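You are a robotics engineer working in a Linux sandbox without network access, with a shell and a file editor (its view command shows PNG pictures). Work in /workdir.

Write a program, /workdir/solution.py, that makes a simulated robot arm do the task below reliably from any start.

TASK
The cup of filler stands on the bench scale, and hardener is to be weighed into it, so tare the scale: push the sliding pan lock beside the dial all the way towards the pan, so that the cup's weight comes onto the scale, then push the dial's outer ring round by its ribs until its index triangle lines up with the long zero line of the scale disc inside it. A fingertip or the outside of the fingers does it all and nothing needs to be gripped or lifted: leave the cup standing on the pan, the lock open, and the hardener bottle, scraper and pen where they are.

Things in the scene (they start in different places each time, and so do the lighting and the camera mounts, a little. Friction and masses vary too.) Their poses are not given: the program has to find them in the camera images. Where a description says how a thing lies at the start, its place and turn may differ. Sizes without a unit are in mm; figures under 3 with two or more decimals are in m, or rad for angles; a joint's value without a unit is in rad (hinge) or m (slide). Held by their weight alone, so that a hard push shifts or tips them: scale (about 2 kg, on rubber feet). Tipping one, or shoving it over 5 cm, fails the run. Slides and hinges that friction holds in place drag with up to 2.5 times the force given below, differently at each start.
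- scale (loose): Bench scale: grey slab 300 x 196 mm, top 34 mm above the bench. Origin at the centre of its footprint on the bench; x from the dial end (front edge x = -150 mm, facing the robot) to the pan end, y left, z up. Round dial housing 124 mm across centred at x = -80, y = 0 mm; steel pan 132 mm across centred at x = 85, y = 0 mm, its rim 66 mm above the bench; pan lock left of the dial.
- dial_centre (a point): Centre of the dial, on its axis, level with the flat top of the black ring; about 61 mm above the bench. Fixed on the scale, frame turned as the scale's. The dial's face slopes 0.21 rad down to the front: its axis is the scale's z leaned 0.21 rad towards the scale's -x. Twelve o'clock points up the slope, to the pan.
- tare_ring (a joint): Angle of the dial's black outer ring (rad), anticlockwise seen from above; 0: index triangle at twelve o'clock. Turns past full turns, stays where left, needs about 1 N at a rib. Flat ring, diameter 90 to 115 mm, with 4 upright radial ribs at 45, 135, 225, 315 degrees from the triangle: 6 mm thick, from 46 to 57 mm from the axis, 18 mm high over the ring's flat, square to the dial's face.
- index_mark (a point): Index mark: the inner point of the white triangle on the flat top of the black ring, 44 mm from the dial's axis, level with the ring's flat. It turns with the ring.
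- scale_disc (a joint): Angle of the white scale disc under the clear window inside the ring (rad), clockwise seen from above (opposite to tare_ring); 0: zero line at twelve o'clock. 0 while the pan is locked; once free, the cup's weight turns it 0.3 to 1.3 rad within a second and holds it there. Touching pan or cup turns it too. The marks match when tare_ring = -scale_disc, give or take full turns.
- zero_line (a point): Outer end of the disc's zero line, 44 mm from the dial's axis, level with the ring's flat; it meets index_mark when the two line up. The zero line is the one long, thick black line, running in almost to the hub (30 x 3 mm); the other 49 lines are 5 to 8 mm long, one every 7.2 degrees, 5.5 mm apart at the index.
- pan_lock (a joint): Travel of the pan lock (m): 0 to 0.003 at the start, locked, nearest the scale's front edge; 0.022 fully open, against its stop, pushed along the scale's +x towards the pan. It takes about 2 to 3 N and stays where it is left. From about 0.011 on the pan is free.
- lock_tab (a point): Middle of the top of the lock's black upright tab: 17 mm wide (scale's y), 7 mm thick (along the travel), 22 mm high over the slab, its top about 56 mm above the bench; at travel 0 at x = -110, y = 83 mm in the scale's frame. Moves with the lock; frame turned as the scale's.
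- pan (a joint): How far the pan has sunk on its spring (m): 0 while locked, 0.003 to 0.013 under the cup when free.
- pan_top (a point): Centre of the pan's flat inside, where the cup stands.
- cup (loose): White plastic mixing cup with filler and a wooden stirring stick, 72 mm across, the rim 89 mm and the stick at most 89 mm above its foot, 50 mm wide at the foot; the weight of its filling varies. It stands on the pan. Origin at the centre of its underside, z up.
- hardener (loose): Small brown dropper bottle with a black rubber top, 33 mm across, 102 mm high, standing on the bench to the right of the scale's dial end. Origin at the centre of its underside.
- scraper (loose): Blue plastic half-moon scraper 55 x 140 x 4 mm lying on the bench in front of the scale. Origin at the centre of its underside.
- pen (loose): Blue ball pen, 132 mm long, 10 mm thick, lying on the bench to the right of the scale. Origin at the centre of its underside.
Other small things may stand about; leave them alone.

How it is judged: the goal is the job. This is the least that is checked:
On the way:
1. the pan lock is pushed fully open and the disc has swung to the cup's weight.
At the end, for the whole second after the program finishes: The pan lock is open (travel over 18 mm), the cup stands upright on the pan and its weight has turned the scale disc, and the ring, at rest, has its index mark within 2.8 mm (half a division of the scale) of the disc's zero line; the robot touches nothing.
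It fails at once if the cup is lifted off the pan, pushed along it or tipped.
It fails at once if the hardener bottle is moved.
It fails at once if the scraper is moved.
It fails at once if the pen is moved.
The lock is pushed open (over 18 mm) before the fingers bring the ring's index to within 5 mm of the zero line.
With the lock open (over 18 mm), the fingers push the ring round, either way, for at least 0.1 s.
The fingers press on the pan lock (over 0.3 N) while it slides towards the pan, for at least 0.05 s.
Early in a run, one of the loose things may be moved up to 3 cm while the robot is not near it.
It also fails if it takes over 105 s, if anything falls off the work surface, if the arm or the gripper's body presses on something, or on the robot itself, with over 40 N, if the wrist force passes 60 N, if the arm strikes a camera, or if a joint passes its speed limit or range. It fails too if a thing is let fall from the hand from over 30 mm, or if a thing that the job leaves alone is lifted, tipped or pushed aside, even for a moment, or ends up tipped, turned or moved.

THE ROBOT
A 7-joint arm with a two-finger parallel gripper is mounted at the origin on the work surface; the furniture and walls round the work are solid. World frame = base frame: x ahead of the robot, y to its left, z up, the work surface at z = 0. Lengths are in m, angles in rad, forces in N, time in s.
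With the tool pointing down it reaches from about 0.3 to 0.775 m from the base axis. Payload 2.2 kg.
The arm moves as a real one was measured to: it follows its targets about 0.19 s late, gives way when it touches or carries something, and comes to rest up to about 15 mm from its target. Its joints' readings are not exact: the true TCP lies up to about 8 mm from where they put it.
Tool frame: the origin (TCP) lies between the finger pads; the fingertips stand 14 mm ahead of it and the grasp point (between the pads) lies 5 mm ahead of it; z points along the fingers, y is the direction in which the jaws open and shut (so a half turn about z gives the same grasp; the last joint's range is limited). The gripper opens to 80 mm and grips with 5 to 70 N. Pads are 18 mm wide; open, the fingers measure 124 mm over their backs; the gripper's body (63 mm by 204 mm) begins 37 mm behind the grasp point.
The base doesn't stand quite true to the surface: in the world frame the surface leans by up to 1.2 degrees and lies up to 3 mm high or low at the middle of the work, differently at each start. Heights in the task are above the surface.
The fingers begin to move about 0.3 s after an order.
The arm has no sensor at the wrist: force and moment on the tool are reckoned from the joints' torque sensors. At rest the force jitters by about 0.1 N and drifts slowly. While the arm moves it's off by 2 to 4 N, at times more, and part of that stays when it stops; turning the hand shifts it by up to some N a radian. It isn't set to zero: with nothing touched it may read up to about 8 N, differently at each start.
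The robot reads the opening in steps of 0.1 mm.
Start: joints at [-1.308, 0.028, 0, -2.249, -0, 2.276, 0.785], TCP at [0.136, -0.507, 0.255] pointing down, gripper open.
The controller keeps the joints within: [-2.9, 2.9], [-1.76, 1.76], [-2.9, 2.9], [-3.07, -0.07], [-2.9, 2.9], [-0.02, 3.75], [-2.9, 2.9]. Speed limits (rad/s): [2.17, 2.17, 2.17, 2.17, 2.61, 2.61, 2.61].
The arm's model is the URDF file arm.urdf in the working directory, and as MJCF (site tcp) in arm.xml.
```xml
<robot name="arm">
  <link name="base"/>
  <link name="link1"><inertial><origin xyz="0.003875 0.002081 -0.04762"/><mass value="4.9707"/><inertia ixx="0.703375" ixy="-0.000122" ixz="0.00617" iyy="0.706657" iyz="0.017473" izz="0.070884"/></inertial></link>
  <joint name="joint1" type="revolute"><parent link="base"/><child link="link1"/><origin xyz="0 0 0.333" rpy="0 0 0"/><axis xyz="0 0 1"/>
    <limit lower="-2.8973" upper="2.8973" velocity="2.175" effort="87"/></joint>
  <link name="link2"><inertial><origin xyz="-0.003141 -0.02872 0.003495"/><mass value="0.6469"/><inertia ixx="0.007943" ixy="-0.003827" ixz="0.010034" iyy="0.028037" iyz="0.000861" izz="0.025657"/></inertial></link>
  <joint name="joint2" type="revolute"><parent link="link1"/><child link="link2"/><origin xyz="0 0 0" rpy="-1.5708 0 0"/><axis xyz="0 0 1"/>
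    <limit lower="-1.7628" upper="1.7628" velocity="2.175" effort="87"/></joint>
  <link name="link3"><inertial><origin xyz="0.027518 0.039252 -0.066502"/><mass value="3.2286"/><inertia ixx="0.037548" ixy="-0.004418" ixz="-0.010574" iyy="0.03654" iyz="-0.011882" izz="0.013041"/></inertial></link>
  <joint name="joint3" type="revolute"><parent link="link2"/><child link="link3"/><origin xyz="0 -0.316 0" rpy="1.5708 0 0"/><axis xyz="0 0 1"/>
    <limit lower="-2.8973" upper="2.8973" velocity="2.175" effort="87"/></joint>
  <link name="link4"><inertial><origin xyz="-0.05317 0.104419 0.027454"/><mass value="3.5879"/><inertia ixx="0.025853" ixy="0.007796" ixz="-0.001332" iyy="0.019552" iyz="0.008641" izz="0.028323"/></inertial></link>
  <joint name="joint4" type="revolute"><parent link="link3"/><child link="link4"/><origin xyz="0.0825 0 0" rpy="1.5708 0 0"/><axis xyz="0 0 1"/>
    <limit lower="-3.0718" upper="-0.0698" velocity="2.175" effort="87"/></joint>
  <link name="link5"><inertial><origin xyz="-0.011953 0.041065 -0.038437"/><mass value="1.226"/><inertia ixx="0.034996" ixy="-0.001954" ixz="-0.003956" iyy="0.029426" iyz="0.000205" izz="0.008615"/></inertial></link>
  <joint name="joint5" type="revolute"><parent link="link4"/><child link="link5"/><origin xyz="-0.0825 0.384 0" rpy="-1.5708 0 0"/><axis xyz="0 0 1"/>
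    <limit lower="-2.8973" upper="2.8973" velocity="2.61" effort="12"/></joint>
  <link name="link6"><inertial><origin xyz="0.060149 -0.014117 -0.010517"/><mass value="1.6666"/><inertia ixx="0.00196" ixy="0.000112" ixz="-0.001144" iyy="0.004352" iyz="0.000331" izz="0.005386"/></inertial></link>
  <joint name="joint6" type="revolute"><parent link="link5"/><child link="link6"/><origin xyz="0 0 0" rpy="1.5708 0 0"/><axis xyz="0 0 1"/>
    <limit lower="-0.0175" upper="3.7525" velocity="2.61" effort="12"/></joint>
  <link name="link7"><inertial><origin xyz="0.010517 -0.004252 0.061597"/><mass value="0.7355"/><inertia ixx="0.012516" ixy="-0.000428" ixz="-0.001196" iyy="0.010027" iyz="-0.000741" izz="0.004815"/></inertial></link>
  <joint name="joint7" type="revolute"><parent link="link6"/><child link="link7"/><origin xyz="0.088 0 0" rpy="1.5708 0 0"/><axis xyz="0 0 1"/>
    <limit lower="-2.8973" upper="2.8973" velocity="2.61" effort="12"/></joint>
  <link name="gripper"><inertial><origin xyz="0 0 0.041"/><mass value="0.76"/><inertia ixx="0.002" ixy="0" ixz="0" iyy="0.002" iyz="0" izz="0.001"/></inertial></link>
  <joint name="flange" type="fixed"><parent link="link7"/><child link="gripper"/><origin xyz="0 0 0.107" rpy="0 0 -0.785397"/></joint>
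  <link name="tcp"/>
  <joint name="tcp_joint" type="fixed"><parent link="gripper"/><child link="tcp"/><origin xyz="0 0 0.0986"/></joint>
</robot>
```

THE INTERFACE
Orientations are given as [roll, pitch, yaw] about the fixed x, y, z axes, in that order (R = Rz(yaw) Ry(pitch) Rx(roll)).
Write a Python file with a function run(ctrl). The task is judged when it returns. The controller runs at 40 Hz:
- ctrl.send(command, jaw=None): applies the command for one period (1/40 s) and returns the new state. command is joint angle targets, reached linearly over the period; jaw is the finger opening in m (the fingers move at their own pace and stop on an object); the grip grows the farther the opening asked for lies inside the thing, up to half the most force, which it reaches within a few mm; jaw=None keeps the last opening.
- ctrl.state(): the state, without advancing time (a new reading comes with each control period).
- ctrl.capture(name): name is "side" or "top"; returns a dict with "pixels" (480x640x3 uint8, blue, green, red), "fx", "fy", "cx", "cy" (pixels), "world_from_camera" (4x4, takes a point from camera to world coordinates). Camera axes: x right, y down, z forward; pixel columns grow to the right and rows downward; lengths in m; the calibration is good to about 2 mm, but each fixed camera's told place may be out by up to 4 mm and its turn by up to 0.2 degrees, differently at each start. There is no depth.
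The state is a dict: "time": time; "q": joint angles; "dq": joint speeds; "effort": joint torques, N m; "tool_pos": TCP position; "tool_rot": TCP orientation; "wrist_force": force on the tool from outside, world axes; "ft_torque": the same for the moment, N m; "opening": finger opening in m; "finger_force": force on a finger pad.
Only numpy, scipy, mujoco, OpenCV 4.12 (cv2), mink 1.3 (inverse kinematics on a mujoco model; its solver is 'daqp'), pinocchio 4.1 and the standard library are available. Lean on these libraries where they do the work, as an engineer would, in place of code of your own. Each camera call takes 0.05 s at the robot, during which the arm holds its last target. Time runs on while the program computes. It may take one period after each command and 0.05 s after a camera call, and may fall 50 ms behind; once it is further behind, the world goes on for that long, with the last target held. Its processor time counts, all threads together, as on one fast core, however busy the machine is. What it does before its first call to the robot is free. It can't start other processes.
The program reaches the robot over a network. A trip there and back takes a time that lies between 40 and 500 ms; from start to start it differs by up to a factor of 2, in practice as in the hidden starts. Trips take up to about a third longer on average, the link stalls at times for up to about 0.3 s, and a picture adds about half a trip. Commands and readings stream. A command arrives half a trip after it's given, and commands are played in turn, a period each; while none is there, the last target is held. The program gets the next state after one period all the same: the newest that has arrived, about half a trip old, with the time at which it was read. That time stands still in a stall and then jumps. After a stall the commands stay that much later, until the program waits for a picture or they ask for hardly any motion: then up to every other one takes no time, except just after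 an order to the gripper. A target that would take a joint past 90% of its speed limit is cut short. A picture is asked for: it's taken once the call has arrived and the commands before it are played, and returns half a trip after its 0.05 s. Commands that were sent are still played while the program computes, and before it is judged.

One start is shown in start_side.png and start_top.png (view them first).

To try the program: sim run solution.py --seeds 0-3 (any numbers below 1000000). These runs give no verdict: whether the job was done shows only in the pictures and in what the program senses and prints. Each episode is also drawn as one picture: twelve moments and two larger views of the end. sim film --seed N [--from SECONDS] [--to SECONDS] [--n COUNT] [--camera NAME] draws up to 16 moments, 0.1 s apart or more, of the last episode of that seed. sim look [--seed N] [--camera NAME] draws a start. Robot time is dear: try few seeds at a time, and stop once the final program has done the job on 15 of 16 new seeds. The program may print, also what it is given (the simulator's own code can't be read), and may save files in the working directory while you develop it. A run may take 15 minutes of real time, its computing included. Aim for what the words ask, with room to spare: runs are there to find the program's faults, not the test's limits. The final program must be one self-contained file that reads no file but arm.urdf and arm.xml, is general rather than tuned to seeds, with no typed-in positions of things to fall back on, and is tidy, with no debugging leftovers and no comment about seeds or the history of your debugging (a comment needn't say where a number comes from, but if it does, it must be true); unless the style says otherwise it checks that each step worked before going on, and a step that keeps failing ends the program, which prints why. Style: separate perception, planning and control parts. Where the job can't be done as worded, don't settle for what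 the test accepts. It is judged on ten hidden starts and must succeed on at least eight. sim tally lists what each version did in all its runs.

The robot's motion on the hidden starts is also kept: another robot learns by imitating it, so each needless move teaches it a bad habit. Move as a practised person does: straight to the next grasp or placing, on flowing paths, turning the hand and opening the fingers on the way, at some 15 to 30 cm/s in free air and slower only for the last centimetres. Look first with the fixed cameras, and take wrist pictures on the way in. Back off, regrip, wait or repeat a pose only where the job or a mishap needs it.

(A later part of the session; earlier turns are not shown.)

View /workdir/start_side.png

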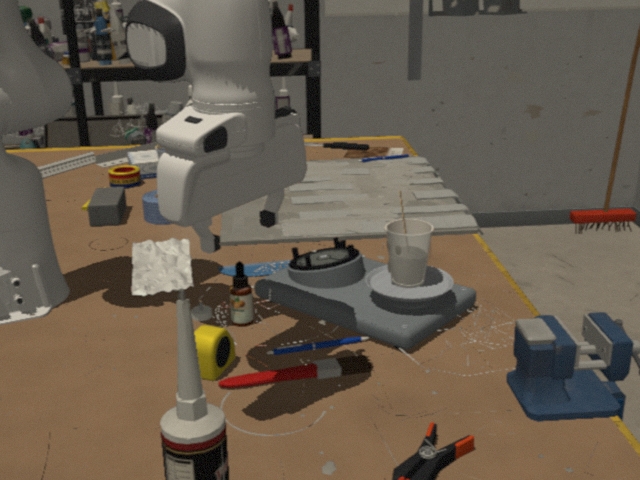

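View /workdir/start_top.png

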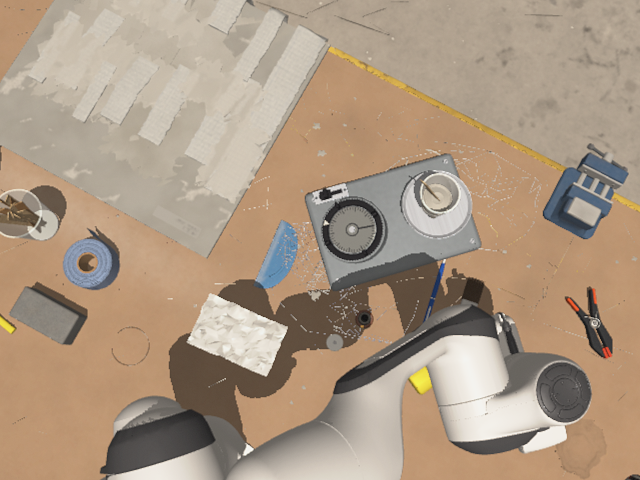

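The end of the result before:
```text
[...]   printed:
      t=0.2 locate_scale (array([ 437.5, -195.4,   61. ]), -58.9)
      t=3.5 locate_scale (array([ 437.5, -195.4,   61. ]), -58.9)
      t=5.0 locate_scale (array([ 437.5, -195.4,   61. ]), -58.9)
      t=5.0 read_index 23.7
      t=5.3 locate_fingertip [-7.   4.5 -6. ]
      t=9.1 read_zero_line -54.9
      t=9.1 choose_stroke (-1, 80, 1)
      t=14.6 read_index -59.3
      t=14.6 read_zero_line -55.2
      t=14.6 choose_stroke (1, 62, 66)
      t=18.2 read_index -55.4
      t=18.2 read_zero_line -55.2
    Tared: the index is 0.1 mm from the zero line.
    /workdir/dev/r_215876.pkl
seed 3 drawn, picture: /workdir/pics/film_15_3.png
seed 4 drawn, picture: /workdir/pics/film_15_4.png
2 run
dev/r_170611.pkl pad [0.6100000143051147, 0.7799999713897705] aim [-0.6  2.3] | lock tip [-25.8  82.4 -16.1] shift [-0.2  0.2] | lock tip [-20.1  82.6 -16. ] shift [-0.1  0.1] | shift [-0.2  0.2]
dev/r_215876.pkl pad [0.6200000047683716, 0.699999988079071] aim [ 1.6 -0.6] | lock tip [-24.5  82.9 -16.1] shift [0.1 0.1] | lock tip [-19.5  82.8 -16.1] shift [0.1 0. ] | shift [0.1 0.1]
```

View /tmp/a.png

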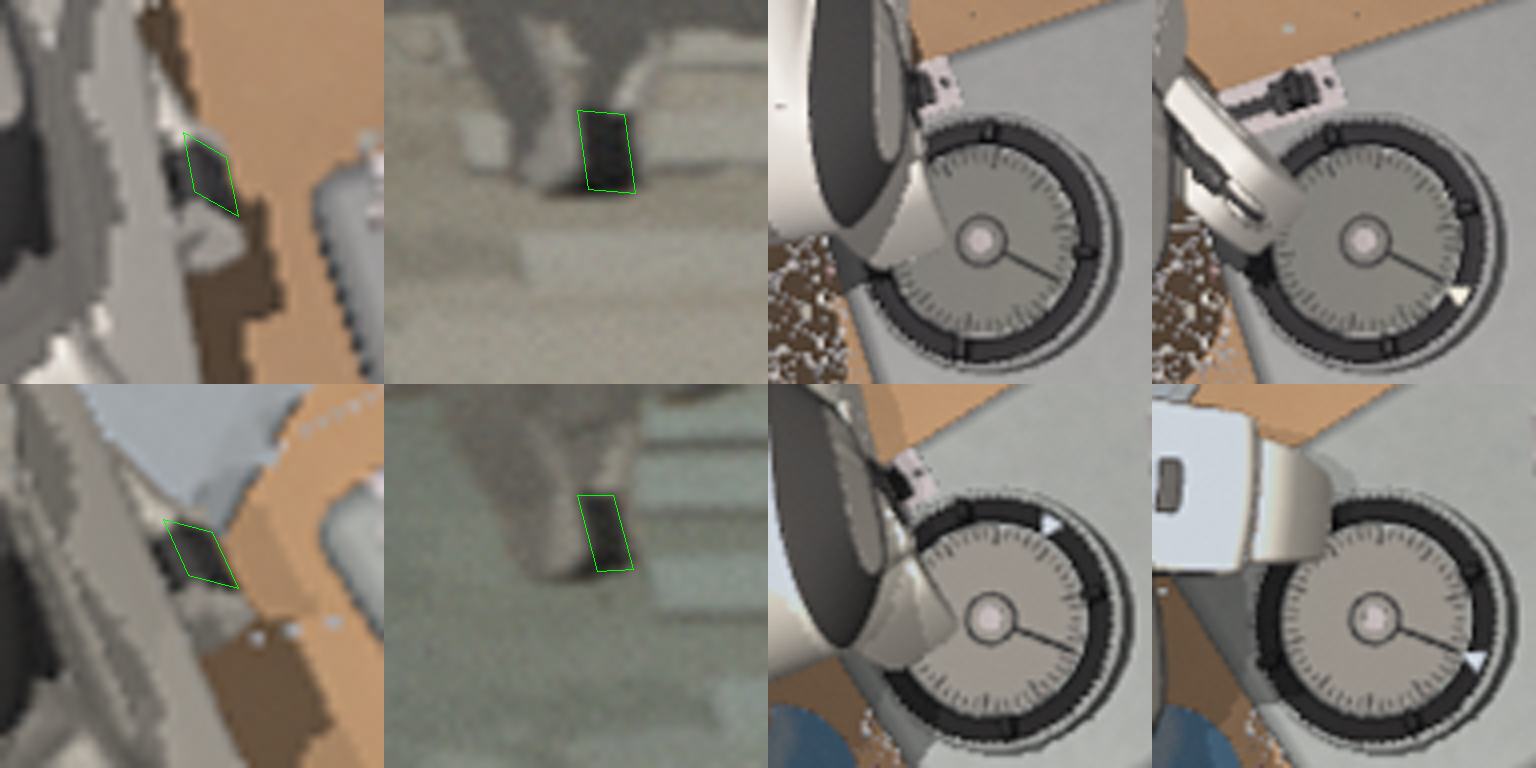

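```bash
cd /workdir; cat > dev/lk.py <<'E'
import sys,pickle,glob; sys.path.insert(0,'.')
from solution import *
x,y=np.meshgrid(np.arange(-.055,.02,.0002),np.arange(.102,.066,-.0002)); rows=[]; df=[]
for f in ['dev/r_170611.pkl','dev/r_165070.pkl','dev/r_171058.pkl','dev/r_220690.pkl']:
    d=pickle.load(open(f,'rb')); sc=Scale(*[e[2] for e in d['ev'] if e[0].startswith('locate_') and 'scale' in e[0]][-1]); r=[]
    for c in (d['caps'][0],d['caps'][-1]):
        v=View(c[2],c[3]); im=cv2.cvtColor(v.sample(v.value,sc.point(np.stack([x,y,x*0-.027],-1))).astype(np.uint8),cv2.COLOR_GRAY2BGR)
        for a in (-.0175,.0045): cv2.line(im,(int((a+.055)/.0002),0),(int((a+.055)/.0002),200),(0,0,255))
        r.append(im)
    a,b=d['caps'][0][2]['pixels'],d['caps'][-1][2]['pixels']; u,w=v.project(sc.point([.03,-.06,-.05])).astype(int)
    r.append(cv2.resize(cv2.absdiff(a,b)[w-110:w+110,u-150:u+150],(375,r[0].shape[0]))*1)
    rows.append(np.hstack(r))
cv2.imwrite('/tmp/a.png',cv2.resize(np.vstack(rows),None,fx=1.5,fy=1.5))
E
python3 dev/lk.py; cat solution.py; awk 'length>100' solution.py
```

View /tmp/a.png

```text
"""Tare a bench scale: slide the pan lock open, then turn the ring's index onto the zero line.

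The fixed cameras locate the dial, and the finger pads in the same pictures, so that the errors
of the cameras and of the joint readings cancel. The shut fingers push the lock. Then they open,
dip between the ribs, and a turn of the wrist about the dial's axis pushes two opposite ribs
round. The top camera checks the marks once the hand has moved aside.
"""
from copy import copy
from dataclasses import dataclass, replace

import cv2
import mink
import mujoco
import numpy as np
from scipy.ndimage import gaussian_filter1d, map_coordinates
from scipy.optimize import least_squares
from scipy.spatial.transform import Rotation

DEG = np.pi / 180
RATE = 40

# The scale. Lock positions are measured from the dial's centre, along the scale's axes.
DIAL_HEIGHT = 0.061
DIAL_SLOPE = 0.21
RING_INNER, RING_OUTER, RING_THICKNESS = 0.045, 0.0575, 0.005
DISC_DEPTH, INNER_EDGE_DEPTH = 0.0025, 0.0045
SLAB_HALF_WIDTH, SLAB_EDGE_HEIGHT = 0.098, 0.022
RIB_INNER, RIB_OUTER, RIB_THICKNESS, RIB_HEIGHT = 0.046, 0.057, 0.006, 0.018
INDEX_RADIUS = 0.044
RIB_ANGLES = np.array([45, 135, 225, 315]) * DEG
TAB_CLOSED = np.array([-0.030, 0.083, -0.005])
TAB_THICKNESS = 0.007
LOCK_TRAVEL = 0.022
LEAST_SWING, MOST_SWING = 0.24, 1.5

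# The fingers, in the tool frame. The pad sizes are those of both pads together, shut.
JAW_OPEN = 0.080
TIP_AHEAD, TIP_HALF_X = 0.014, 0.009
PAD_HALF_Y, PAD_LENGTH = 0.0078, 0.018


class Failure(Exception):
    """A step did not work."""


class Collision(Exception):
    """The hand met far more force than the job calls for."""


def wrap(angle):
    return (angle + np.pi) % (2 * np.pi) - np.pi


def matrix(rpy):
    return Rotation.from_euler("xyz", rpy).as_matrix()


def fingertip(state):
    """The point between the fingertips, according to the joint readings."""
    return state["tool_pos"] + TIP_AHEAD * matrix(state["tool_rot"])[:, 2]


@dataclass(frozen=True)
class Scale:
    """Where the scale stands: its dial's centre and the heading of its x axis."""
    centre: np.ndarray
    heading: float

    @property
    def axes(self):
        return matrix([0, 0, self.heading])

    @property
    def dial_axes(self):
        return matrix([0, -DIAL_SLOPE, self.heading])

    def point(self, offset):
        return self.centre + np.asarray(offset) @ self.axes.T

    def dial_point(self, radius, angle, height=0.0):
        """Points over the ring's flat; angles run anticlockwise from twelve o'clock."""
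        radius, angle, height = np.broadcast_arrays(radius, angle, height)
        local = np.stack([radius * np.cos(angle), radius * np.sin(angle), height], -1)
        return self.centre + local @ self.dial_axes.T


# ---------------------------------------------------------------------------- perception

class View:
    """One picture, its camera, and the robot's state when it was taken."""

    def __init__(self, picture, state):
        self.state = state
        pixels = picture["pixels"].astype(np.float32)
        blue, green, red = cv2.split(pixels)
        self.value = np.maximum(np.maximum(blue, green), red)
        self.log_value = np.log(self.value + 10)
        self.brownness = (red - blue) / (red + blue + 10)
        self.focal = np.array([picture["fx"], picture["fy"]])
        self.principal = np.array([picture["cx"], picture["cy"]])
        pose = np.asarray(picture["world_from_camera"])
        self.axes, self.origin = pose[:3, :3], pose[:3, 3]

    def project(self, points):
        local = (points - self.origin) @ self.axes
        return local[..., :2] / local[..., 2:] * self.focal + self.principal

    def sample(self, image, points):
        return sample_pixels(image, self.project(points))


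def sample_pixels(image, pixels):
    return map_coordinates(image, [pixels[..., 1], pixels[..., 0]], order=1, mode="nearest")


def search_dial(top):
    """Rough centre of the black ring, from a plan view of the bench within reach."""
    step, half = 0.002, 33
    x, y = np.meshgrid(np.arange(0.15, 0.8, step), np.arange(-0.65, 0.3, step), indexing="ij")
    grid = np.stack([x, y, np.full_like(x, DIAL_HEIGHT)], -1)
    plan = cv2.remap(top.log_value, top.project(grid).astype(np.float32), None, cv2.INTER_LINEAR)
    ticks = np.arange(-half, half + 1) * step
    radius = np.hypot(*np.meshgrid(ticks, ticks))
    template = ((radius < RING_INNER) | (radius > RING_OUTER)).astype(np.float32)
    _, score, _, (col, row) = cv2.minMaxLoc(cv2.matchTemplate(plan, template, cv2.TM_CCOEFF_NORMED))
    if score < 0.4:
        raise Failure("the dial is not to be seen from above")
    return grid[row + half, col + half]


def refine_dial(top, scale):
    """Centre the scale on the ring's inner edge. Part of the ring may be hidden."""
    angles = np.arange(0, 360, 2.0) * DEG
    radii = np.arange(RING_INNER - 0.005, RING_INNER + 0.0051, 0.00025)
    for _ in range(2):
        points = scale.dial_point(radii, angles[:, None], -INNER_EDGE_DEPTH)
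        profile = top.sample(top.value, points)
        fall = -gaussian_filter1d(profile, 3, axis=1, order=1, mode="nearest")
        edge = radii[fall.argmax(axis=1)]
        inside, outside = (top.sample(top.log_value, scale.dial_point(edge + d, angles))
                           for d in (-0.0025, 0.004))
        seen = inside - outside > 0.3
        if seen.mean() < 0.25:
            raise Failure("too little of the ring is in view")
        normals = np.stack([np.cos(angles), np.sin(angles)], -1)[seen]
        fit = least_squares(lambda p: normals @ p[:2] + p[2] - (edge[seen] - RING_INNER) * 1e3,
                            np.zeros(3), loss="cauchy", f_scale=0.5).x
        ray = scale.centre + scale.dial_axes[:, :2] @ fit[:2] * 1e-3 - top.origin
        scale = replace(scale, centre=top.origin + ray * (DIAL_HEIGHT - top.origin[2]) / ray[2])
    return scale


def refine_heading(top, scale):
    """Turn the scale so that its long edges run along those of the grey slab."""
    headings = scale.heading + np.arange(-16, 16.1, 0.2) * DEG
    x, y = np.meshgrid(np.arange(0.02, 0.21, 0.004), SLAB_HALF_WIDTH + np.arange(-8, 8.1) * 1e-3)
    z = np.full_like(x, SLAB_EDGE_HEIGHT - DIAL_HEIGHT)
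    strips = np.array([np.stack([x, side * y, z], -1) for side in (-1, 1)])
    scores = []
    for heading in headings:
        profiles = top.sample(top.brownness, replace(scale, heading=heading).point(strips)).mean(axis=2)
        scores.append((profiles[:, 2:] - profiles[:, :-2]).max(axis=1).sum())
    best = gaussian_filter1d(scores, 2, mode="nearest").argmax()
    if scores[best] < 0.04:
        raise Failure("the edges of the scale are not to be seen")
    return replace(scale, heading=headings[best])


def read_zero_line(top, scale, around=0.0, span=np.pi):
    """Angle of the disc's long line on the dial, or None if it does not show."""
    angles = around + np.arange(-span, span, 0.25 * DEG)
    radii = np.arange(0.015, 0.0381, 0.001)

    def shade(aside):
        points = scale.dial_point(radii, angles[:, None] + aside / radii, -DISC_DEPTH)
        return top.sample(top.log_value, points)

    contrast = np.minimum(shade(0.004), shade(-0.004)) - shade(0.0)
    score = gaussian_filter1d(contrast.mean(axis=1), 4)
    best = score.argmax()
    if score[best] < 0.2 or np.percentile(contrast[best], 20) < 0.1:
        return None
    return wrap(angles[best])


def read_swung_line(top, scale):
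    """Angle of the zero line after the cup's weight has turned the disc."""
    line = read_zero_line(top, scale, -MOST_SWING / 2, MOST_SWING / 2)
    if line is None or line > -LEAST_SWING:
        raise Failure("the disc is not seen to have swung")
    return line


def read_index(top, scale):
    """Angle of the ring's white triangle on the dial."""
    angles = np.arange(360) * DEG
    radii = np.arange(0.049, 0.0541, 0.001)

    def shade(image, at):
        return top.sample(image, scale.dial_point(radii, at[:, None])).mean(axis=1)

    flanks = [shade(top.log_value, angles + d * DEG) for d in (-14, -10, 10, 14)]
    score = shade(top.log_value, angles) - np.max(flanks, axis=0)
    if score.max() < 0.4:
        raise Failure("the index triangle is not to be seen")
    near = angles[score.argmax()] + np.arange(-9, 9.1, 0.25) * DEG
    profile = shade(top.value, near)
    weight = np.maximum(profile - (0.7 * profile.min() + 0.3 * profile.max()), 0)
    return wrap(np.average(near, weights=weight))


def locate_scale(top, heading=None):
    """Find the scale. Without a rough heading, the locked disc's zero line gives one."""
    centre = search_dial(top)
    if heading is None:
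        heading = np.arctan2(centre[1], centre[0])
        for _ in range(2):
            line = read_zero_line(top, refine_dial(top, Scale(centre, heading)))
            if line is None:
                raise Failure("the zero line is not to be seen")
            heading = wrap(heading + line)
    scale = refine_dial(top, Scale(centre, heading))
    return refine_dial(top, refine_heading(top, scale))


def aim_error(view, scale, index):
    """Pixels from where the ring and its ribs should show to where they do."""
    half, reach, zoom = 56, 16, 4
    corner = np.round(view.project(scale.centre)).astype(int) - half
    canvas = np.zeros((2 * half * zoom,) * 2, np.uint8)

    def outline(points):
        fine = (view.project(points).reshape(-1, 2) - corner + 0.5) * zoom - 0.5
        return cv2.convexHull(np.round(fine).astype(np.int32))

    circle = np.arange(0, 360, 5) * DEG
    wall = scale.dial_point(RING_OUTER, circle, np.array([[0], [-RING_THICKNESS]]))
    cv2.fillConvexPoly(canvas, outline(wall), 255)
    openings = [cv2.fillConvexPoly(np.zeros_like(canvas),
                                   outline(scale.dial_point(RING_INNER, circle, height)), 255)
                for height in (0, -DISC_DEPTH)]
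    canvas[(openings[0] & openings[1]) > 0] = 0
    radii, sides, heights = np.meshgrid([RIB_INNER, RIB_OUTER], [-0.5, 0.5], [0, RIB_HEIGHT])
    for rib in index + RIB_ANGLES:
        box = scale.dial_point(radii, rib + sides * RIB_THICKNESS / radii, heights)
        cv2.fillConvexPoly(canvas, outline(box), 255)
    shape = cv2.resize(canvas, None, fx=1 / zoom, fy=1 / zoom, interpolation=cv2.INTER_AREA)
    mask = cv2.dilate((shape > 0).astype(np.uint8), np.ones((7, 7), np.uint8))
    template = -cv2.GaussianBlur(shape.astype(np.float32), (0, 0), 0.7)
    size = 2 * (half + reach)
    patch = cv2.getRectSubPix(view.log_value, (size, size), tuple(corner + half - 0.5))
    scores = np.nan_to_num(cv2.matchTemplate(patch, template, cv2.TM_CCOEFF_NORMED, mask=mask))
    scores = cv2.resize(scores, None, fx=8, fy=8, interpolation=cv2.INTER_CUBIC)
    _, score, _, peak = cv2.minMaxLoc(scores)
    if score < 0.5:
        raise Failure("the ring is not to be seen from the side")
    return (np.array(peak) + 0.5) / 8 - 0.5 - reach


def pad_scores(view, offsets):
    """How well the pads' black flank shows where each offset from the joint readings puts it."""
    tip, axes = fingertip(view.state), matrix(view.state["tool_rot"])
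    middle = tip + axes @ [TIP_HALF_X, 0, -PAD_LENGTH / 2]
    shifts = view.project(middle + offsets) - view.project(middle)
    along = np.linspace(-0.6, 0.6, 4)
    score = 0
    half = {1: PAD_HALF_Y, 2: PAD_LENGTH / 2}
    for across_axis, along_axis in ((1, 2), (2, 1)):
        for side in (-1, 1):
            edge = (middle + side * half[across_axis] * axes[:, across_axis]
                    + np.outer(along * half[along_axis], axes[:, along_axis]))
            step = side * 0.003 * axes[:, across_axis]
            outer, inner = (sample_pixels(view.log_value, view.project(p) + shifts[:, None])
                            for p in (edge + step, edge - step))
            score = score + np.tanh((outer - inner) / 0.8).mean(axis=1) / 4
    return score


def locate_fingertip(top, side, scale, index):
    """True fingertip minus the one read from the joints, in the frame the scale was found in."""
    side = copy(side)
    side.principal = side.principal + aim_error(side, scale, index)
    offset = np.zeros(3)
    for reach, count in ((0.022, 23), (0.002, 9)):
        ticks = np.linspace(-reach, reach, count)
        offsets = offset + np.stack(np.meshgrid(ticks, ticks, ticks), -1).reshape(-1, 3)
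        scores = np.array([pad_scores(view, offsets) for view in (top, side)])
        best = scores.sum(axis=0).argmax()
        offset = offsets[best]
    if scores[:, best].min() < 0.2:
        raise Failure("the finger pads are not to be seen")
    return offset


# ------------------------------------------------------------------------------ planning

# The hand's (lean to the scale's front, roll to its left). LOOK shows the pads to the top camera.
LOOK_TILT = (26 * DEG, 16 * DEG)
LOCK_TILT = (DIAL_SLOPE, 10 * DEG)
DIAL_TILT = (DIAL_SLOPE, 0.0)
FAST, NEAR, DIP, PUSH, SEAT = 0.28, 0.16, 0.09, 0.04, 0.02
TILT_RATE, SPIN_FAST, SPIN_SLOW, FORCE_RATE = 0.8, 1.55, 0.5, 30.0
WRIST_RANGE = 2.7

# The fingertip when it touches the closed lock's tab, and with the tab at its stop.
LOCK_TOUCH = TAB_CLOSED + [-TAB_THICKNESS / 2 - TIP_HALF_X, 0.001, -0.010]
LOCK_STOP = LOCK_TOUCH + [LOCK_TRAVEL, 0, 0]

# Fingertip heights over the ring's flat, and the angle by which a pushed rib leads its finger.
TURNING_HEIGHT, CROSSING_HEIGHT = 0.0095, RIB_HEIGHT + 0.016
RIB_LEAD = (TIP_HALF_X + RIB_THICKNESS / 2) / RIB_INNER
RUN_UP = 25 * DEG


@dataclass(frozen=True)
class Waypoint:
    """A fingertip pose, the push along the heading there, and the jaw and pace on the way to it."""
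    position: np.ndarray
    heading: float
    tilt: tuple
    speed: float
    spin: float = 0.0
    spin_rate: float = SPIN_FAST
    push: float = 0.0
    jaw: float = 0.0

    def row(self):
        return np.r_[self.position, self.heading, self.tilt, self.spin, self.push, self.jaw]


POSITION, ANGLES, HEADING, SPIN, PUSH_FORCE, JAW = slice(0, 3), slice(3, 6), 3, 6, 7, 8


def tool_axes(row):
    heading, lean, roll = row[ANGLES]
    return matrix([-roll, -lean, heading]) @ matrix([np.pi, 0, row[SPIN]])


def by_lock(scale, offset, speed, tilt=LOCK_TILT, **more):
    return Waypoint(scale.point(offset), scale.heading, tilt, speed, **more)


def over_dial(scale, height, spin, speed=DIP, **more):
    return Waypoint(scale.dial_point(0.0, 0.0, height), scale.heading, DIAL_TILT, speed, spin,
                    jaw=JAW_OPEN, **more)


def plan_approach(scale):
    """To above and before the lock, where both cameras see the pads and the dial."""
    return [by_lock(scale, LOCK_TOUCH + [-0.045, 0, 0.055], FAST, LOOK_TILT)]


def plan_lock_entry(scale):
    return [by_lock(scale, LOCK_TOUCH + [-0.018, 0, 0.003], NEAR),
            by_lock(scale, LOCK_TOUCH + [-0.004, 0, 0], 0.06),
            by_lock(scale, LOCK_TOUCH + [0.010, 0, 0], PUSH, push=3.5)]


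def plan_lock_push(scale, force):
    return [by_lock(scale, LOCK_STOP, SEAT, push=force)]


def plan_lock_exit(scale):
    return [by_lock(scale, LOCK_STOP + [-0.005, 0, 0.002], 0.05),
            by_lock(scale, LOCK_STOP + [-0.008, 0, 0.052], NEAR)]


@dataclass(frozen=True)
class Stroke:
    """A turn of the ring: its sense (+1 anticlockwise) and the hand's spin at either end."""
    sense: int
    first: float
    last: float


def choose_stroke(index, zero, lead, spin, wrist):
    """The quickest way round and pair of ribs. wrist is the last joint's angle at zero spin."""
    options = []
    for sense in (-1, 1):
        turn = sense * (sense * (zero - index) % (2 * np.pi))
        for quarter in range(-6, 7):
            first = index + RIB_ANGLES[0] + quarter * np.pi / 2 - sense * lead
            ends = np.array([first - sense * RUN_UP, first + turn])
            if np.all(abs(wrist - ends) < WRIST_RANGE):
                cost = 0.8 * abs(ends[0] - spin) + abs(turn)
                options.append((cost, Stroke(sense, first, first + turn)))
    return min(options, key=lambda option: option[0])[1]


def plan_stroke(scale, stroke):
    """Over the ribs with the jaws opening, down into the gaps behind two of them, and round."""
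    return [over_dial(scale, CROSSING_HEIGHT, stroke.first - stroke.sense * RUN_UP, NEAR),
            over_dial(scale, TURNING_HEIGHT, stroke.first - stroke.sense * 16 * DEG),
            over_dial(scale, TURNING_HEIGHT, stroke.last - stroke.sense * 6 * DEG),
            over_dial(scale, TURNING_HEIGHT, stroke.last, spin_rate=SPIN_SLOW)]


def plan_ring_exit(scale, stroke):
    """Off the ribs, up, and aside so that the top camera sees the marks."""
    back = stroke.last - stroke.sense * 14 * DEG
    clear = over_dial(scale, CROSSING_HEIGHT + 0.004, back, NEAR)
    return [over_dial(scale, TURNING_HEIGHT + 0.002, back, spin_rate=1.0), clear,
            replace(clear, position=scale.point([-0.065, 0.08, 0.07]), speed=FAST)]


def trajectory(start, waypoints, blend):
    """One row per period from the row start, with corners and ends rounded over blend seconds."""
    rows, times = [start], [0.0]
    for point in waypoints:
        change = point.row() - rows[-1]
        times.append(times[-1] + max(np.linalg.norm(change[POSITION]) / point.speed,
                                     np.linalg.norm(change[ANGLES]) / TILT_RATE,
                                     abs(change[SPIN]) / point.spin_rate,
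                                     abs(change[PUSH_FORCE]) / FORCE_RATE, 1e-3))
        rows.append(point.row())
    window = np.hanning(int(blend * RATE) + 2)[1:-1]
    ticks = np.arange(2 - len(window), np.ceil(times[-1] * RATE) + len(window)) / RATE
    return np.stack([np.convolve(np.interp(ticks, times, column), window / window.sum(), "valid")
                     for column in np.transpose(rows)], -1)


# ------------------------------------------------------------------------------- control

class Arm:
    """Streams fingertip paths, offsetting the targets for the arm's give, sag and friction."""

    # The arm behaves like springs in the joints and at the tool, with friction in the joints.
    JOINT_STIFFNESS = np.array([40.0, 30, 50, 25, 35, 25, 10])
    TOOL_STIFFNESS = np.array([290.0, 290, 290, 9, 9, 9])
    FRICTION = np.array([0.58, 0.7, 0.0, 0.4, 0.74, 0.62, 0.22])
    BIAS = np.array([0.0, 0.14, 0.0, 0.22, 0.06, 0.25, -0.05])
    SAG_FORCE = 1.6
    REVERSAL = 0.003
    FORCE_LIMIT = 25.0

    def __init__(self, ctrl, model):
        self.ctrl = ctrl
        self.joints = mink.Configuration(model)
        self.tool = mink.FrameTask("tcp", "site", position_cost=1.0, orientation_cost=0.5)
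        self.elbow = mink.PostureTask(model, cost=[0, 0, 0.1, 0, 0, 0, 0])
        self.elbow.set_target(np.zeros(7))
        self.limits = [mink.ConfigurationLimit(model, min_distance_from_limits=0.08)]
        self.offset = np.zeros(3)
        self.slip = np.zeros(7)
        self.fade_in = 0.0
        state = ctrl.state()
        self.joints.update(state["q"])
        self.rest_force = state["wrist_force"]
        roll, pitch, yaw = state["tool_rot"]
        self.row = Waypoint(fingertip(state), yaw, (-pitch, wrap(np.pi - roll)), 0.0).row()

    def calibrate(self, offset):
        """From now on, positions are those of the true fingertip."""
        self.row[POSITION] += offset - self.offset
        self.offset = offset

    def tip(self, state):
        return fingertip(state) + self.offset

    def wrist_angle(self, waypoint):
        """The last joint's angle at a waypoint, taken back to zero spin."""
        trial = mink.Configuration(self.joints.model, self.joints.q)
        row = replace(waypoint, spin=self.row[SPIN]).row()
        self._solve(trial, row, iterations=8)
        return trial.q[-1] + row[SPIN]

    def follow(self, waypoints, blend=0.35, settle=0.25):
        rows = trajectory(self.row, waypoints, blend)
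        for row in [*rows, *[rows[-1]] * int(settle * RATE)]:
            state = self.ctrl.send(self._command(row), jaw=JAW_OPEN if row[JAW] > 0 else 0.0)
            self.row = row
            if np.linalg.norm(state["wrist_force"] - self.rest_force) > self.FORCE_LIMIT:
                self.ctrl.send(state["q"])
                raise Collision("the hand ran into something")

    def _solve(self, joints, row, iterations):
        axes = tool_axes(row)
        tcp = row[POSITION] - self.offset - TIP_AHEAD * axes[:, 2]
        self.tool.set_target(mink.SE3.from_rotation_and_translation(mink.SO3.from_matrix(axes), tcp))
        for _ in range(iterations):
            step = mink.solve_ik(joints, [self.tool, self.elbow], 1.0, "daqp",
                                 damping=1e-6, limits=self.limits)
            joints.integrate_inplace(step, 1.0)

    def _command(self, row):
        before = self.joints.q
        self._solve(self.joints, row, iterations=2)
        q = self.joints.q
        jacobian = np.zeros((6, 7))
        mujoco.mj_jacSite(self.joints.model, self.joints.data, jacobian[:3], jacobian[3:], 0)
        self.slip = np.clip(self.slip + (q - before) / self.REVERSAL, -1, 1)
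        self.fade_in = min(self.fade_in + 1 / RATE, 1.0)
        losses = self.FRICTION * self.slip + self.BIAS + self.SAG_FORCE * jacobian[2]
        push = row[PUSH_FORCE] * np.array([np.cos(row[HEADING]), np.sin(row[HEADING]), 0])
        torque = self.fade_in * losses + push @ jacobian[:3]
        stiffness = np.diag(self.JOINT_STIFFNESS) + jacobian.T * self.TOOL_STIFFNESS @ jacobian
        return q + np.linalg.solve(stiffness, torque)


# ------------------------------------------------------------------------------- the job

ATTEMPTS = 3
# The scale slides under a push not much harder than a stiff lock needs, so start gently.
FIRST_PUSH, HARDEST_PUSH, EXTRA_PUSH, PUSH_PER_METRE = 4.5, 10.0, 1.0, 400.0
LOCK_SLACK, LOCK_DOUBT = 0.0005, 0.0025
SCALE_MOVED = 0.012
GOOD_ENOUGH = 2.2 * DEG


class Job:
    """Runs the steps in turn, checking each before the next."""

    def __init__(self, ctrl):
        model = mujoco.MjModel.from_xml_path("arm.xml")
        self.ctrl = ctrl
        self.arm = Arm(ctrl, model)
        self.scale = locate_scale(self.look("top"))
        self.index = self.zero = None

    def look(self, camera):
        picture = self.ctrl.capture(camera)
        return View(picture, self.ctrl.state())

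    def approach(self):
        """Go to the lock, following the scale if it has been moved, and measure the fingertip."""
        for _ in range(ATTEMPTS):
            self.arm.follow(plan_approach(self.scale), blend=0.7)
            top, expected = self.look("top"), self.scale
            self.scale = locate_scale(top, expected.heading)
            if np.linalg.norm(self.scale.centre - expected.centre) < SCALE_MOVED:
                self.index = read_index(top, self.scale)
                self.arm.calibrate(locate_fingertip(top, self.look("side"), self.scale, self.index))
                return
        raise Failure("the scale does not stay in place")

    def push_lock(self):
        """Push the tab until the fingertip is where the stop is. Returns the last picture."""
        lead_in, force, was_short = plan_lock_entry(self.scale), FIRST_PUSH, np.inf
        for _ in range(ATTEMPTS):
            self.arm.follow(lead_in + plan_lock_push(self.scale, force), settle=0.4)
            top = self.look("top")
            self.scale = refine_dial(top, self.scale)
            short = (self.scale.point(LOCK_STOP) - self.arm.tip(top.state)) @ self.scale.axes[:, 0]
            stalled = was_short - short < LOCK_SLACK
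            if short < (LOCK_DOUBT if stalled else LOCK_SLACK):
                return top
            force = min(force + EXTRA_PUSH + PUSH_PER_METRE * short, HARDEST_PUSH)
            lead_in, was_short = [], short
        raise Failure("the lock does not reach its stop")

    def open_lock(self):
        """Open the lock and read where the disc has swung to; after a miss, measure afresh."""
        for _ in range(ATTEMPTS):
            try:
                self.approach()
                self.zero = read_swung_line(self.push_lock(), self.scale)
                return
            except Failure as reason:
                failure = reason
                if self.arm.row[PUSH_FORCE] > 0:
                    self.arm.follow(plan_lock_exit(self.scale), settle=0.0)
        raise failure

    def turn_ring(self):
        """Turn the index onto the zero line. Returns the angle left between them."""
        arm, lead_in, lead = self.arm, plan_lock_exit(self.scale), RIB_LEAD
        for _ in range(ATTEMPTS):
            wrist = arm.wrist_angle(over_dial(self.scale, TURNING_HEIGHT, 0.0))
            stroke = choose_stroke(self.index, self.zero, lead, arm.row[SPIN], wrist)
            arm.follow(lead_in + plan_stroke(self.scale, stroke), settle=0.3)
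            arm.follow(plan_ring_exit(self.scale, stroke))
            top = self.look("top")
            self.scale = refine_dial(top, self.scale)
            self.index, self.zero = read_index(top, self.scale), read_swung_line(top, self.scale)
            overshoot = stroke.sense * wrap(self.index - self.zero)
            if abs(overshoot) < GOOD_ENOUGH:
                return abs(overshoot)
            lead_in = []
            if abs(overshoot) < 8 * DEG:
                lead += 0.6 * overshoot
        raise Failure("the index does not come to rest on the zero line")


def run(ctrl):
    try:
        job = Job(ctrl)
        job.open_lock()
        miss = job.turn_ring()
        print(f"Tared: the index is {miss * INDEX_RADIUS * 1e3:.1f} mm from the zero line.")
    except (Failure, Collision) as reason:
        print(f"Stopped: {reason}.")
        profiles = top.sample(top.brownness, replace(scale, heading=heading).point(strips)).mean(axis=2)
        self.tool.set_target(mink.SE3.from_rotation_and_translation(mink.SO3.from_matrix(axes), tcp))
```

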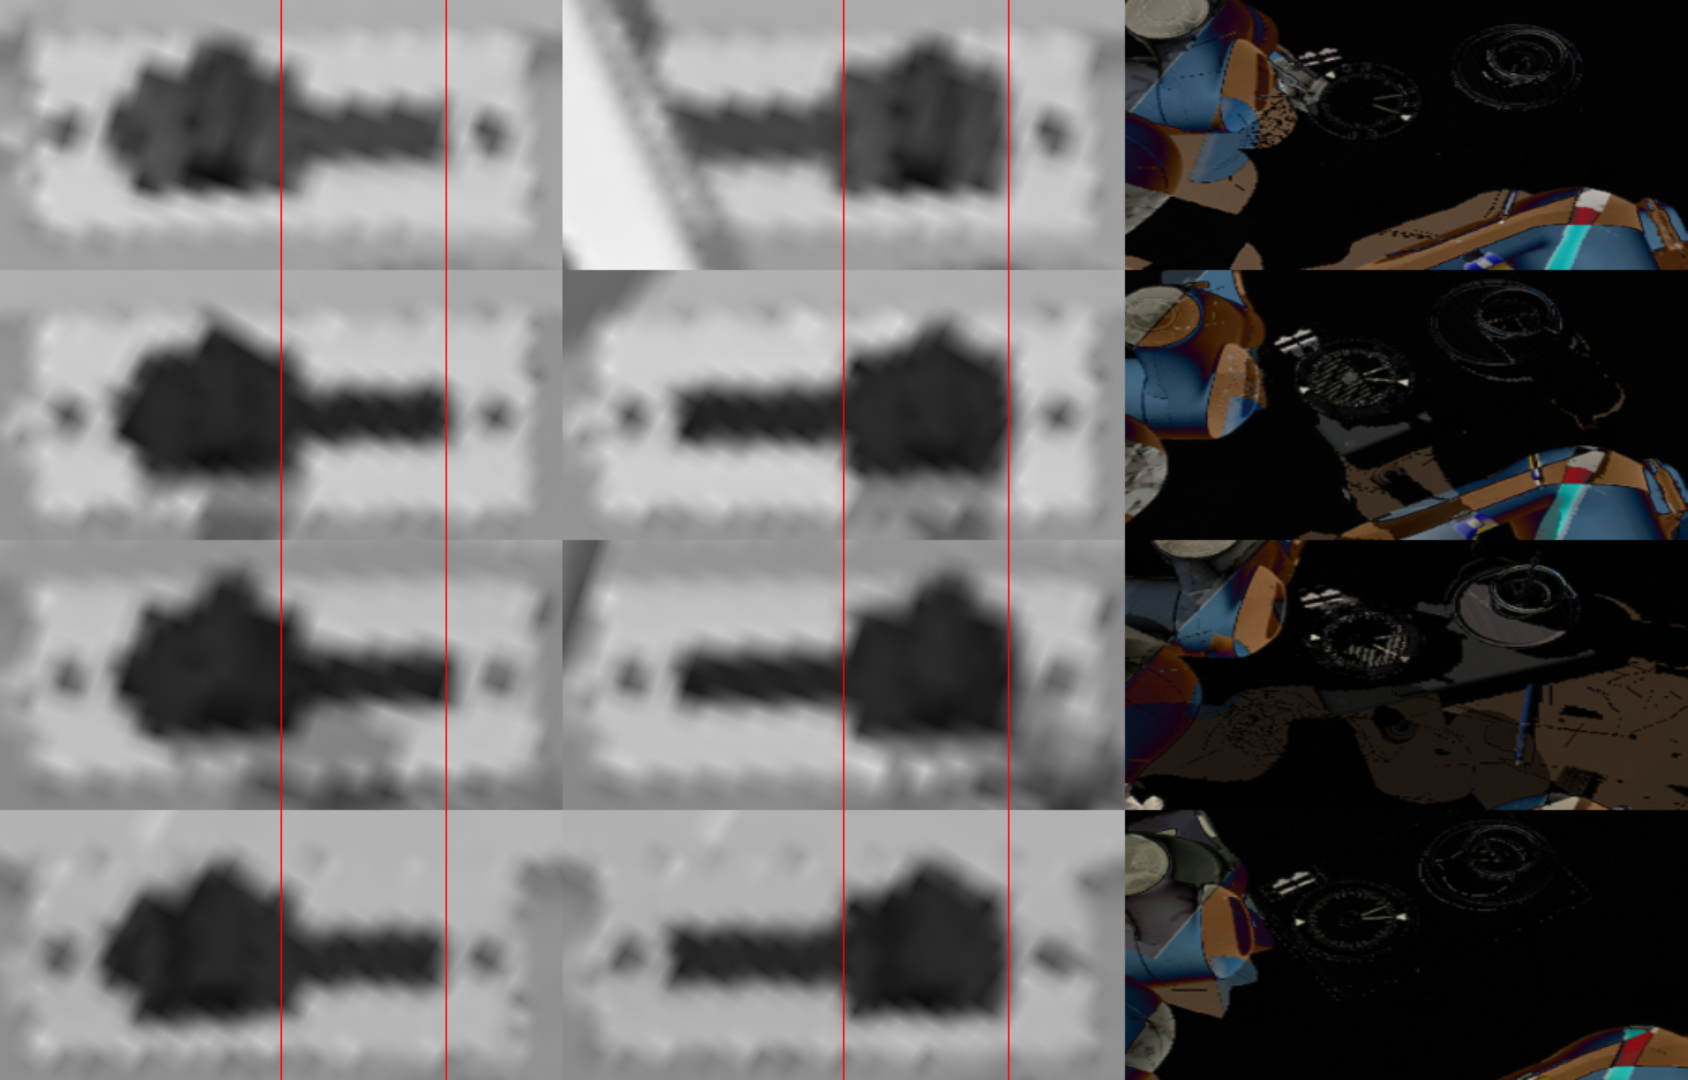

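```bash
cd /workdir; python3 - <<'E'
s=open('solution.py').read()
def rep(a,b,n=1):
    global s
    assert s.count(a)==n,a
    s=s.replace(a,b)
rep("""        profiles = top.sample(top.brownness, replace(scale, heading=heading).point(strips)).mean(axis=2)
""","""        points = replace(scale, heading=heading).point(strips)
        profiles = top.sample(top.brownness, points).mean(axis=2)
""")
rep("""        self.tool.set_target(mink.SE3.from_rotation_and_translation(mink.SO3.from_matrix(axes), tcp))
""","""        rotation = mink.SO3.from_matrix(axes)
        self.tool.set_target(mink.SE3.from_rotation_and_translation(rotation, tcp))
""")
rep("""            stalled = was""","""            if short < -LOCK_OVERRUN:
                raise Failure("the fingers slipped past the lock's tab")
            stalled = was""")
rep("""LOCK_SLACK, LOCK_DOUBT = 0.0005, 0.0025
""","""# How far the fingertip may end short of the stop (more if a harder push gains nothing), or past it.
LOCK_SLACK, LOCK_DOUBT, LOCK_OVERRUN = 0.0005, 0.0025, 0.005
""")
rep("""FAST, NEAR, DIP, PUSH, SEAT = 0.28, 0.16, 0.09, 0.04, 0.02
""","""
# Speeds of the fingertip (m/s), of the hand's turning (rad/s) and of the push's growth (N/s).
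FAST, NEAR, DIP, PUSH, SEAT = 0.28, 0.16, 0.09, 0.04, 0.02
""")
rep("INDEX_RADIUS = 0.044\nRIB_ANGLES = np.array([45, 135, 225, 315]) * DEG\n","RIB_ANGLES = np.array([45, 135, 225, 315]) * DEG\nINDEX_RADIUS = 0.044\n")
rep("POSITION, ANGLES, HEADING","# The parts of a waypoint's row.\nPOSITION, ANGLES, HEADING")
open('solution.py','w').write(s)
E
sim run solution.py --seeds 100-105
```

```text
seed 100: ran (13.64 s, 0.08 s of it while the program computed)
  peaks (forces smoothed over 0.04 s; joint_speed as a share of its limit): {'wrist_N': 5.18, 'joint_speed': 0.59}
  printed:
    Tared: the index is 0.9 mm from the zero line.
seed 101: ran (15.17 s, 0.08 s of it while the program computed)
  peaks (forces smoothed over 0.04 s; joint_speed as a share of its limit): {'wrist_N': 5.85, 'joint_speed': 0.66}
  printed:
    Tared: the index is 0.2 mm from the zero line.
seed 102: ran (14.47 s, 0.09 s of it while the program computed)
  peaks (forces smoothed over 0.04 s; joint_speed as a share of its limit): {'wrist_N': 6.56, 'joint_speed': 0.63}
  printed:
    Tared: the index is 0.6 mm from the zero line.
seed 103: ran (14.16 s, 0.08 s of it while the program computed)
  peaks (forces smoothed over 0.04 s; joint_speed as a share of its limit): {'wrist_N': 5.5, 'joint_speed': 0.71}
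  printed:
    Tared: the index is 0.0 mm from the zero line.
seed 104: ran (13.07 s, 0.07 s of it while the program computed)
  peaks (forces smoothed over 0.04 s; joint_speed as a share of its limit): {'wrist_N': 6.19, 'joint_speed': 0.59}
  printed:
    Tared: the index is 0.9 mm from the zero line.
seed 105: ran (13.72 s, 0.07 s of it while the program computed)
  peaks (forces smoothed over 0.04 s; joint_speed as a share of its limit): {'wrist_N': 5.29, 'joint_speed': 0.59}
  printed:
    Tared: the index is 0.8 mm from the zero line.
seed 100 drawn, picture: /workdir/pics/film_21_100.png
seed 101 drawn, picture: /workdir/pics/film_21_101.png
seed 102 drawn, picture: /workdir/pics/film_21_102.png
seed 103 drawn, picture: /workdir/pics/film_21_103.png
seed 104 drawn, picture: /workdir/pics/film_21_104.png
seed 105 drawn, picture: /workdir/pics/film_21_105.png
6 run
```

View /workdir/pics/film_21_101.png

```bash
cd /workdir; sim run solution.py --seeds 106-110; sim run solution.py --seeds 111-115
```

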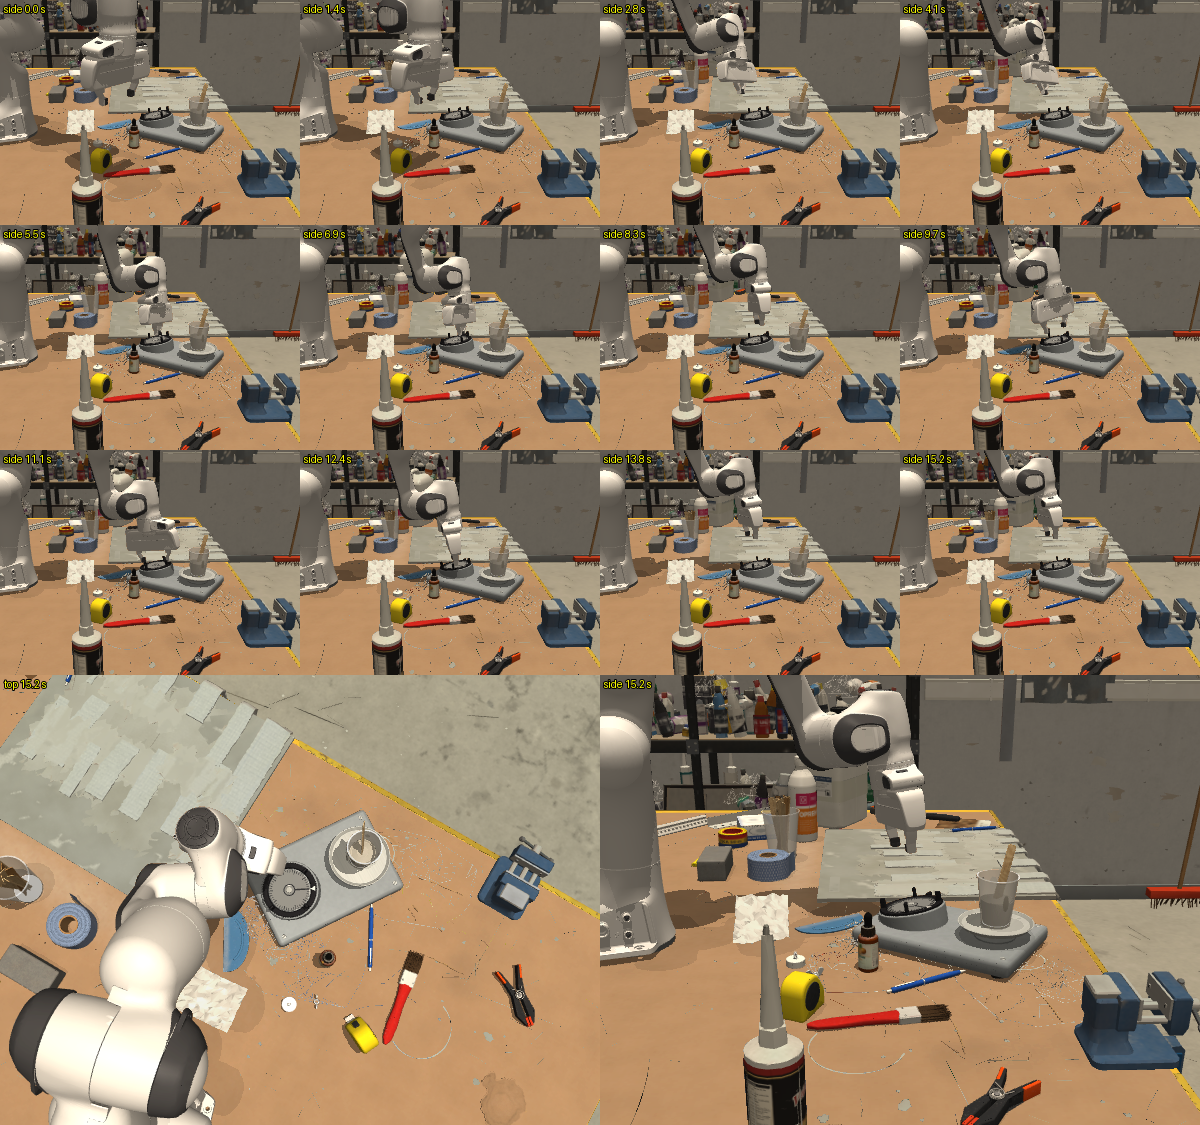

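```text
seed 106: ran (14.12 s, 0.09 s of it while the program computed)
  peaks (forces smoothed over 0.04 s; joint_speed as a share of its limit): {'wrist_N': 6.21, 'joint_speed': 0.59}
  printed:
    Tared: the index is 0.4 mm from the zero line.
seed 107: ran (14.08 s, 0.1 s of it while the program computed)
  peaks (forces smoothed over 0.04 s; joint_speed as a share of its limit): {'wrist_N': 6.08, 'joint_speed': 0.7}
  printed:
    Tared: the index is 0.1 mm from the zero line.
seed 108: ran (13.83 s, 0.09 s of it while the program computed)
  peaks (forces smoothed over 0.04 s; joint_speed as a share of its limit): {'wrist_N': 6.52, 'joint_speed': 0.66}
  printed:
    Tared: the index is 1.6 mm from the zero line.
seed 109: ran (14.05 s, 0.1 s of it while the program computed)
  peaks (forces smoothed over 0.04 s; joint_speed as a share of its limit): {'wrist_N': 5.56, 'joint_speed': 0.59}
  printed:
    Tared: the index is 1.4 mm from the zero line.
seed 110: ran (13.73 s, 0.07 s of it while the program computed)
  peaks (forces smoothed over 0.04 s; joint_speed as a share of its limit): {'wrist_N': 6.04, 'joint_speed': 0.67}
  printed:
    Tared: the index is 1.1 mm from the zero line.
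seed 106 drawn, picture: /workdir/pics/film_26_106.png
seed 107 drawn, picture: /workdir/pics/film_26_107.png
seed 108 drawn, picture: /workdir/pics/film_26_108.png
seed 109 drawn, picture: /workdir/pics/film_26_109.png
seed 110 drawn, picture: /workdir/pics/film_26_110.png
5 run
seed 111: ran (13.8 s, 0.08 s of it while the program computed)
  peaks (forces smoothed over 0.04 s; joint_speed as a share of its limit): {'wrist_N': 5.33, 'joint_speed': 0.67}
  printed:
    Tared: the index is 0.4 mm from the zero line.
seed 112: ran (15.18 s, 0.14 s of it while the program computed)
  peaks (forces smoothed over 0.04 s; joint_speed as a share of its limit): {'wrist_N': 5.55, 'joint_speed': 0.64}
  printed:
    Tared: the index is 0.1 mm from the zero line.
seed 113: ran (14.06 s, 0.08 s of it while the program computed)
  peaks (forces smoothed over 0.04 s; joint_speed as a share of its limit): {'wrist_N': 5.78, 'joint_speed': 0.59}
  printed:
    Tared: the index is 1.5 mm from the zero line.
seed 114: ran (14.19 s, 0.09 s of it while the program computed)
  peaks (forces smoothed over 0.04 s; joint_speed as a share of its limit): {'wrist_N': 5.96, 'joint_speed': 0.59}
  printed:
    Tared: the index is 1.7 mm from the zero line.
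seed 115: ran (13.13 s, 0.07 s of it while the program computed)
  peaks (forces smoothed over 0.04 s; joint_speed as a share of its limit): {'wrist_N': 5.29, 'joint_speed': 0.59}
  printed:
    Tared: the index is 0.6 mm from the zero line.
seed 111 drawn, picture: /workdir/pics/film_31_111.png
seed 112 drawn, picture: /workdir/pics/film_31_112.png
seed 113 drawn, picture: /workdir/pics/film_31_113.png
seed 114 drawn, picture: /workdir/pics/film_31_114.png
seed 115 drawn, picture: /workdir/pics/film_31_115.png
5 run
```

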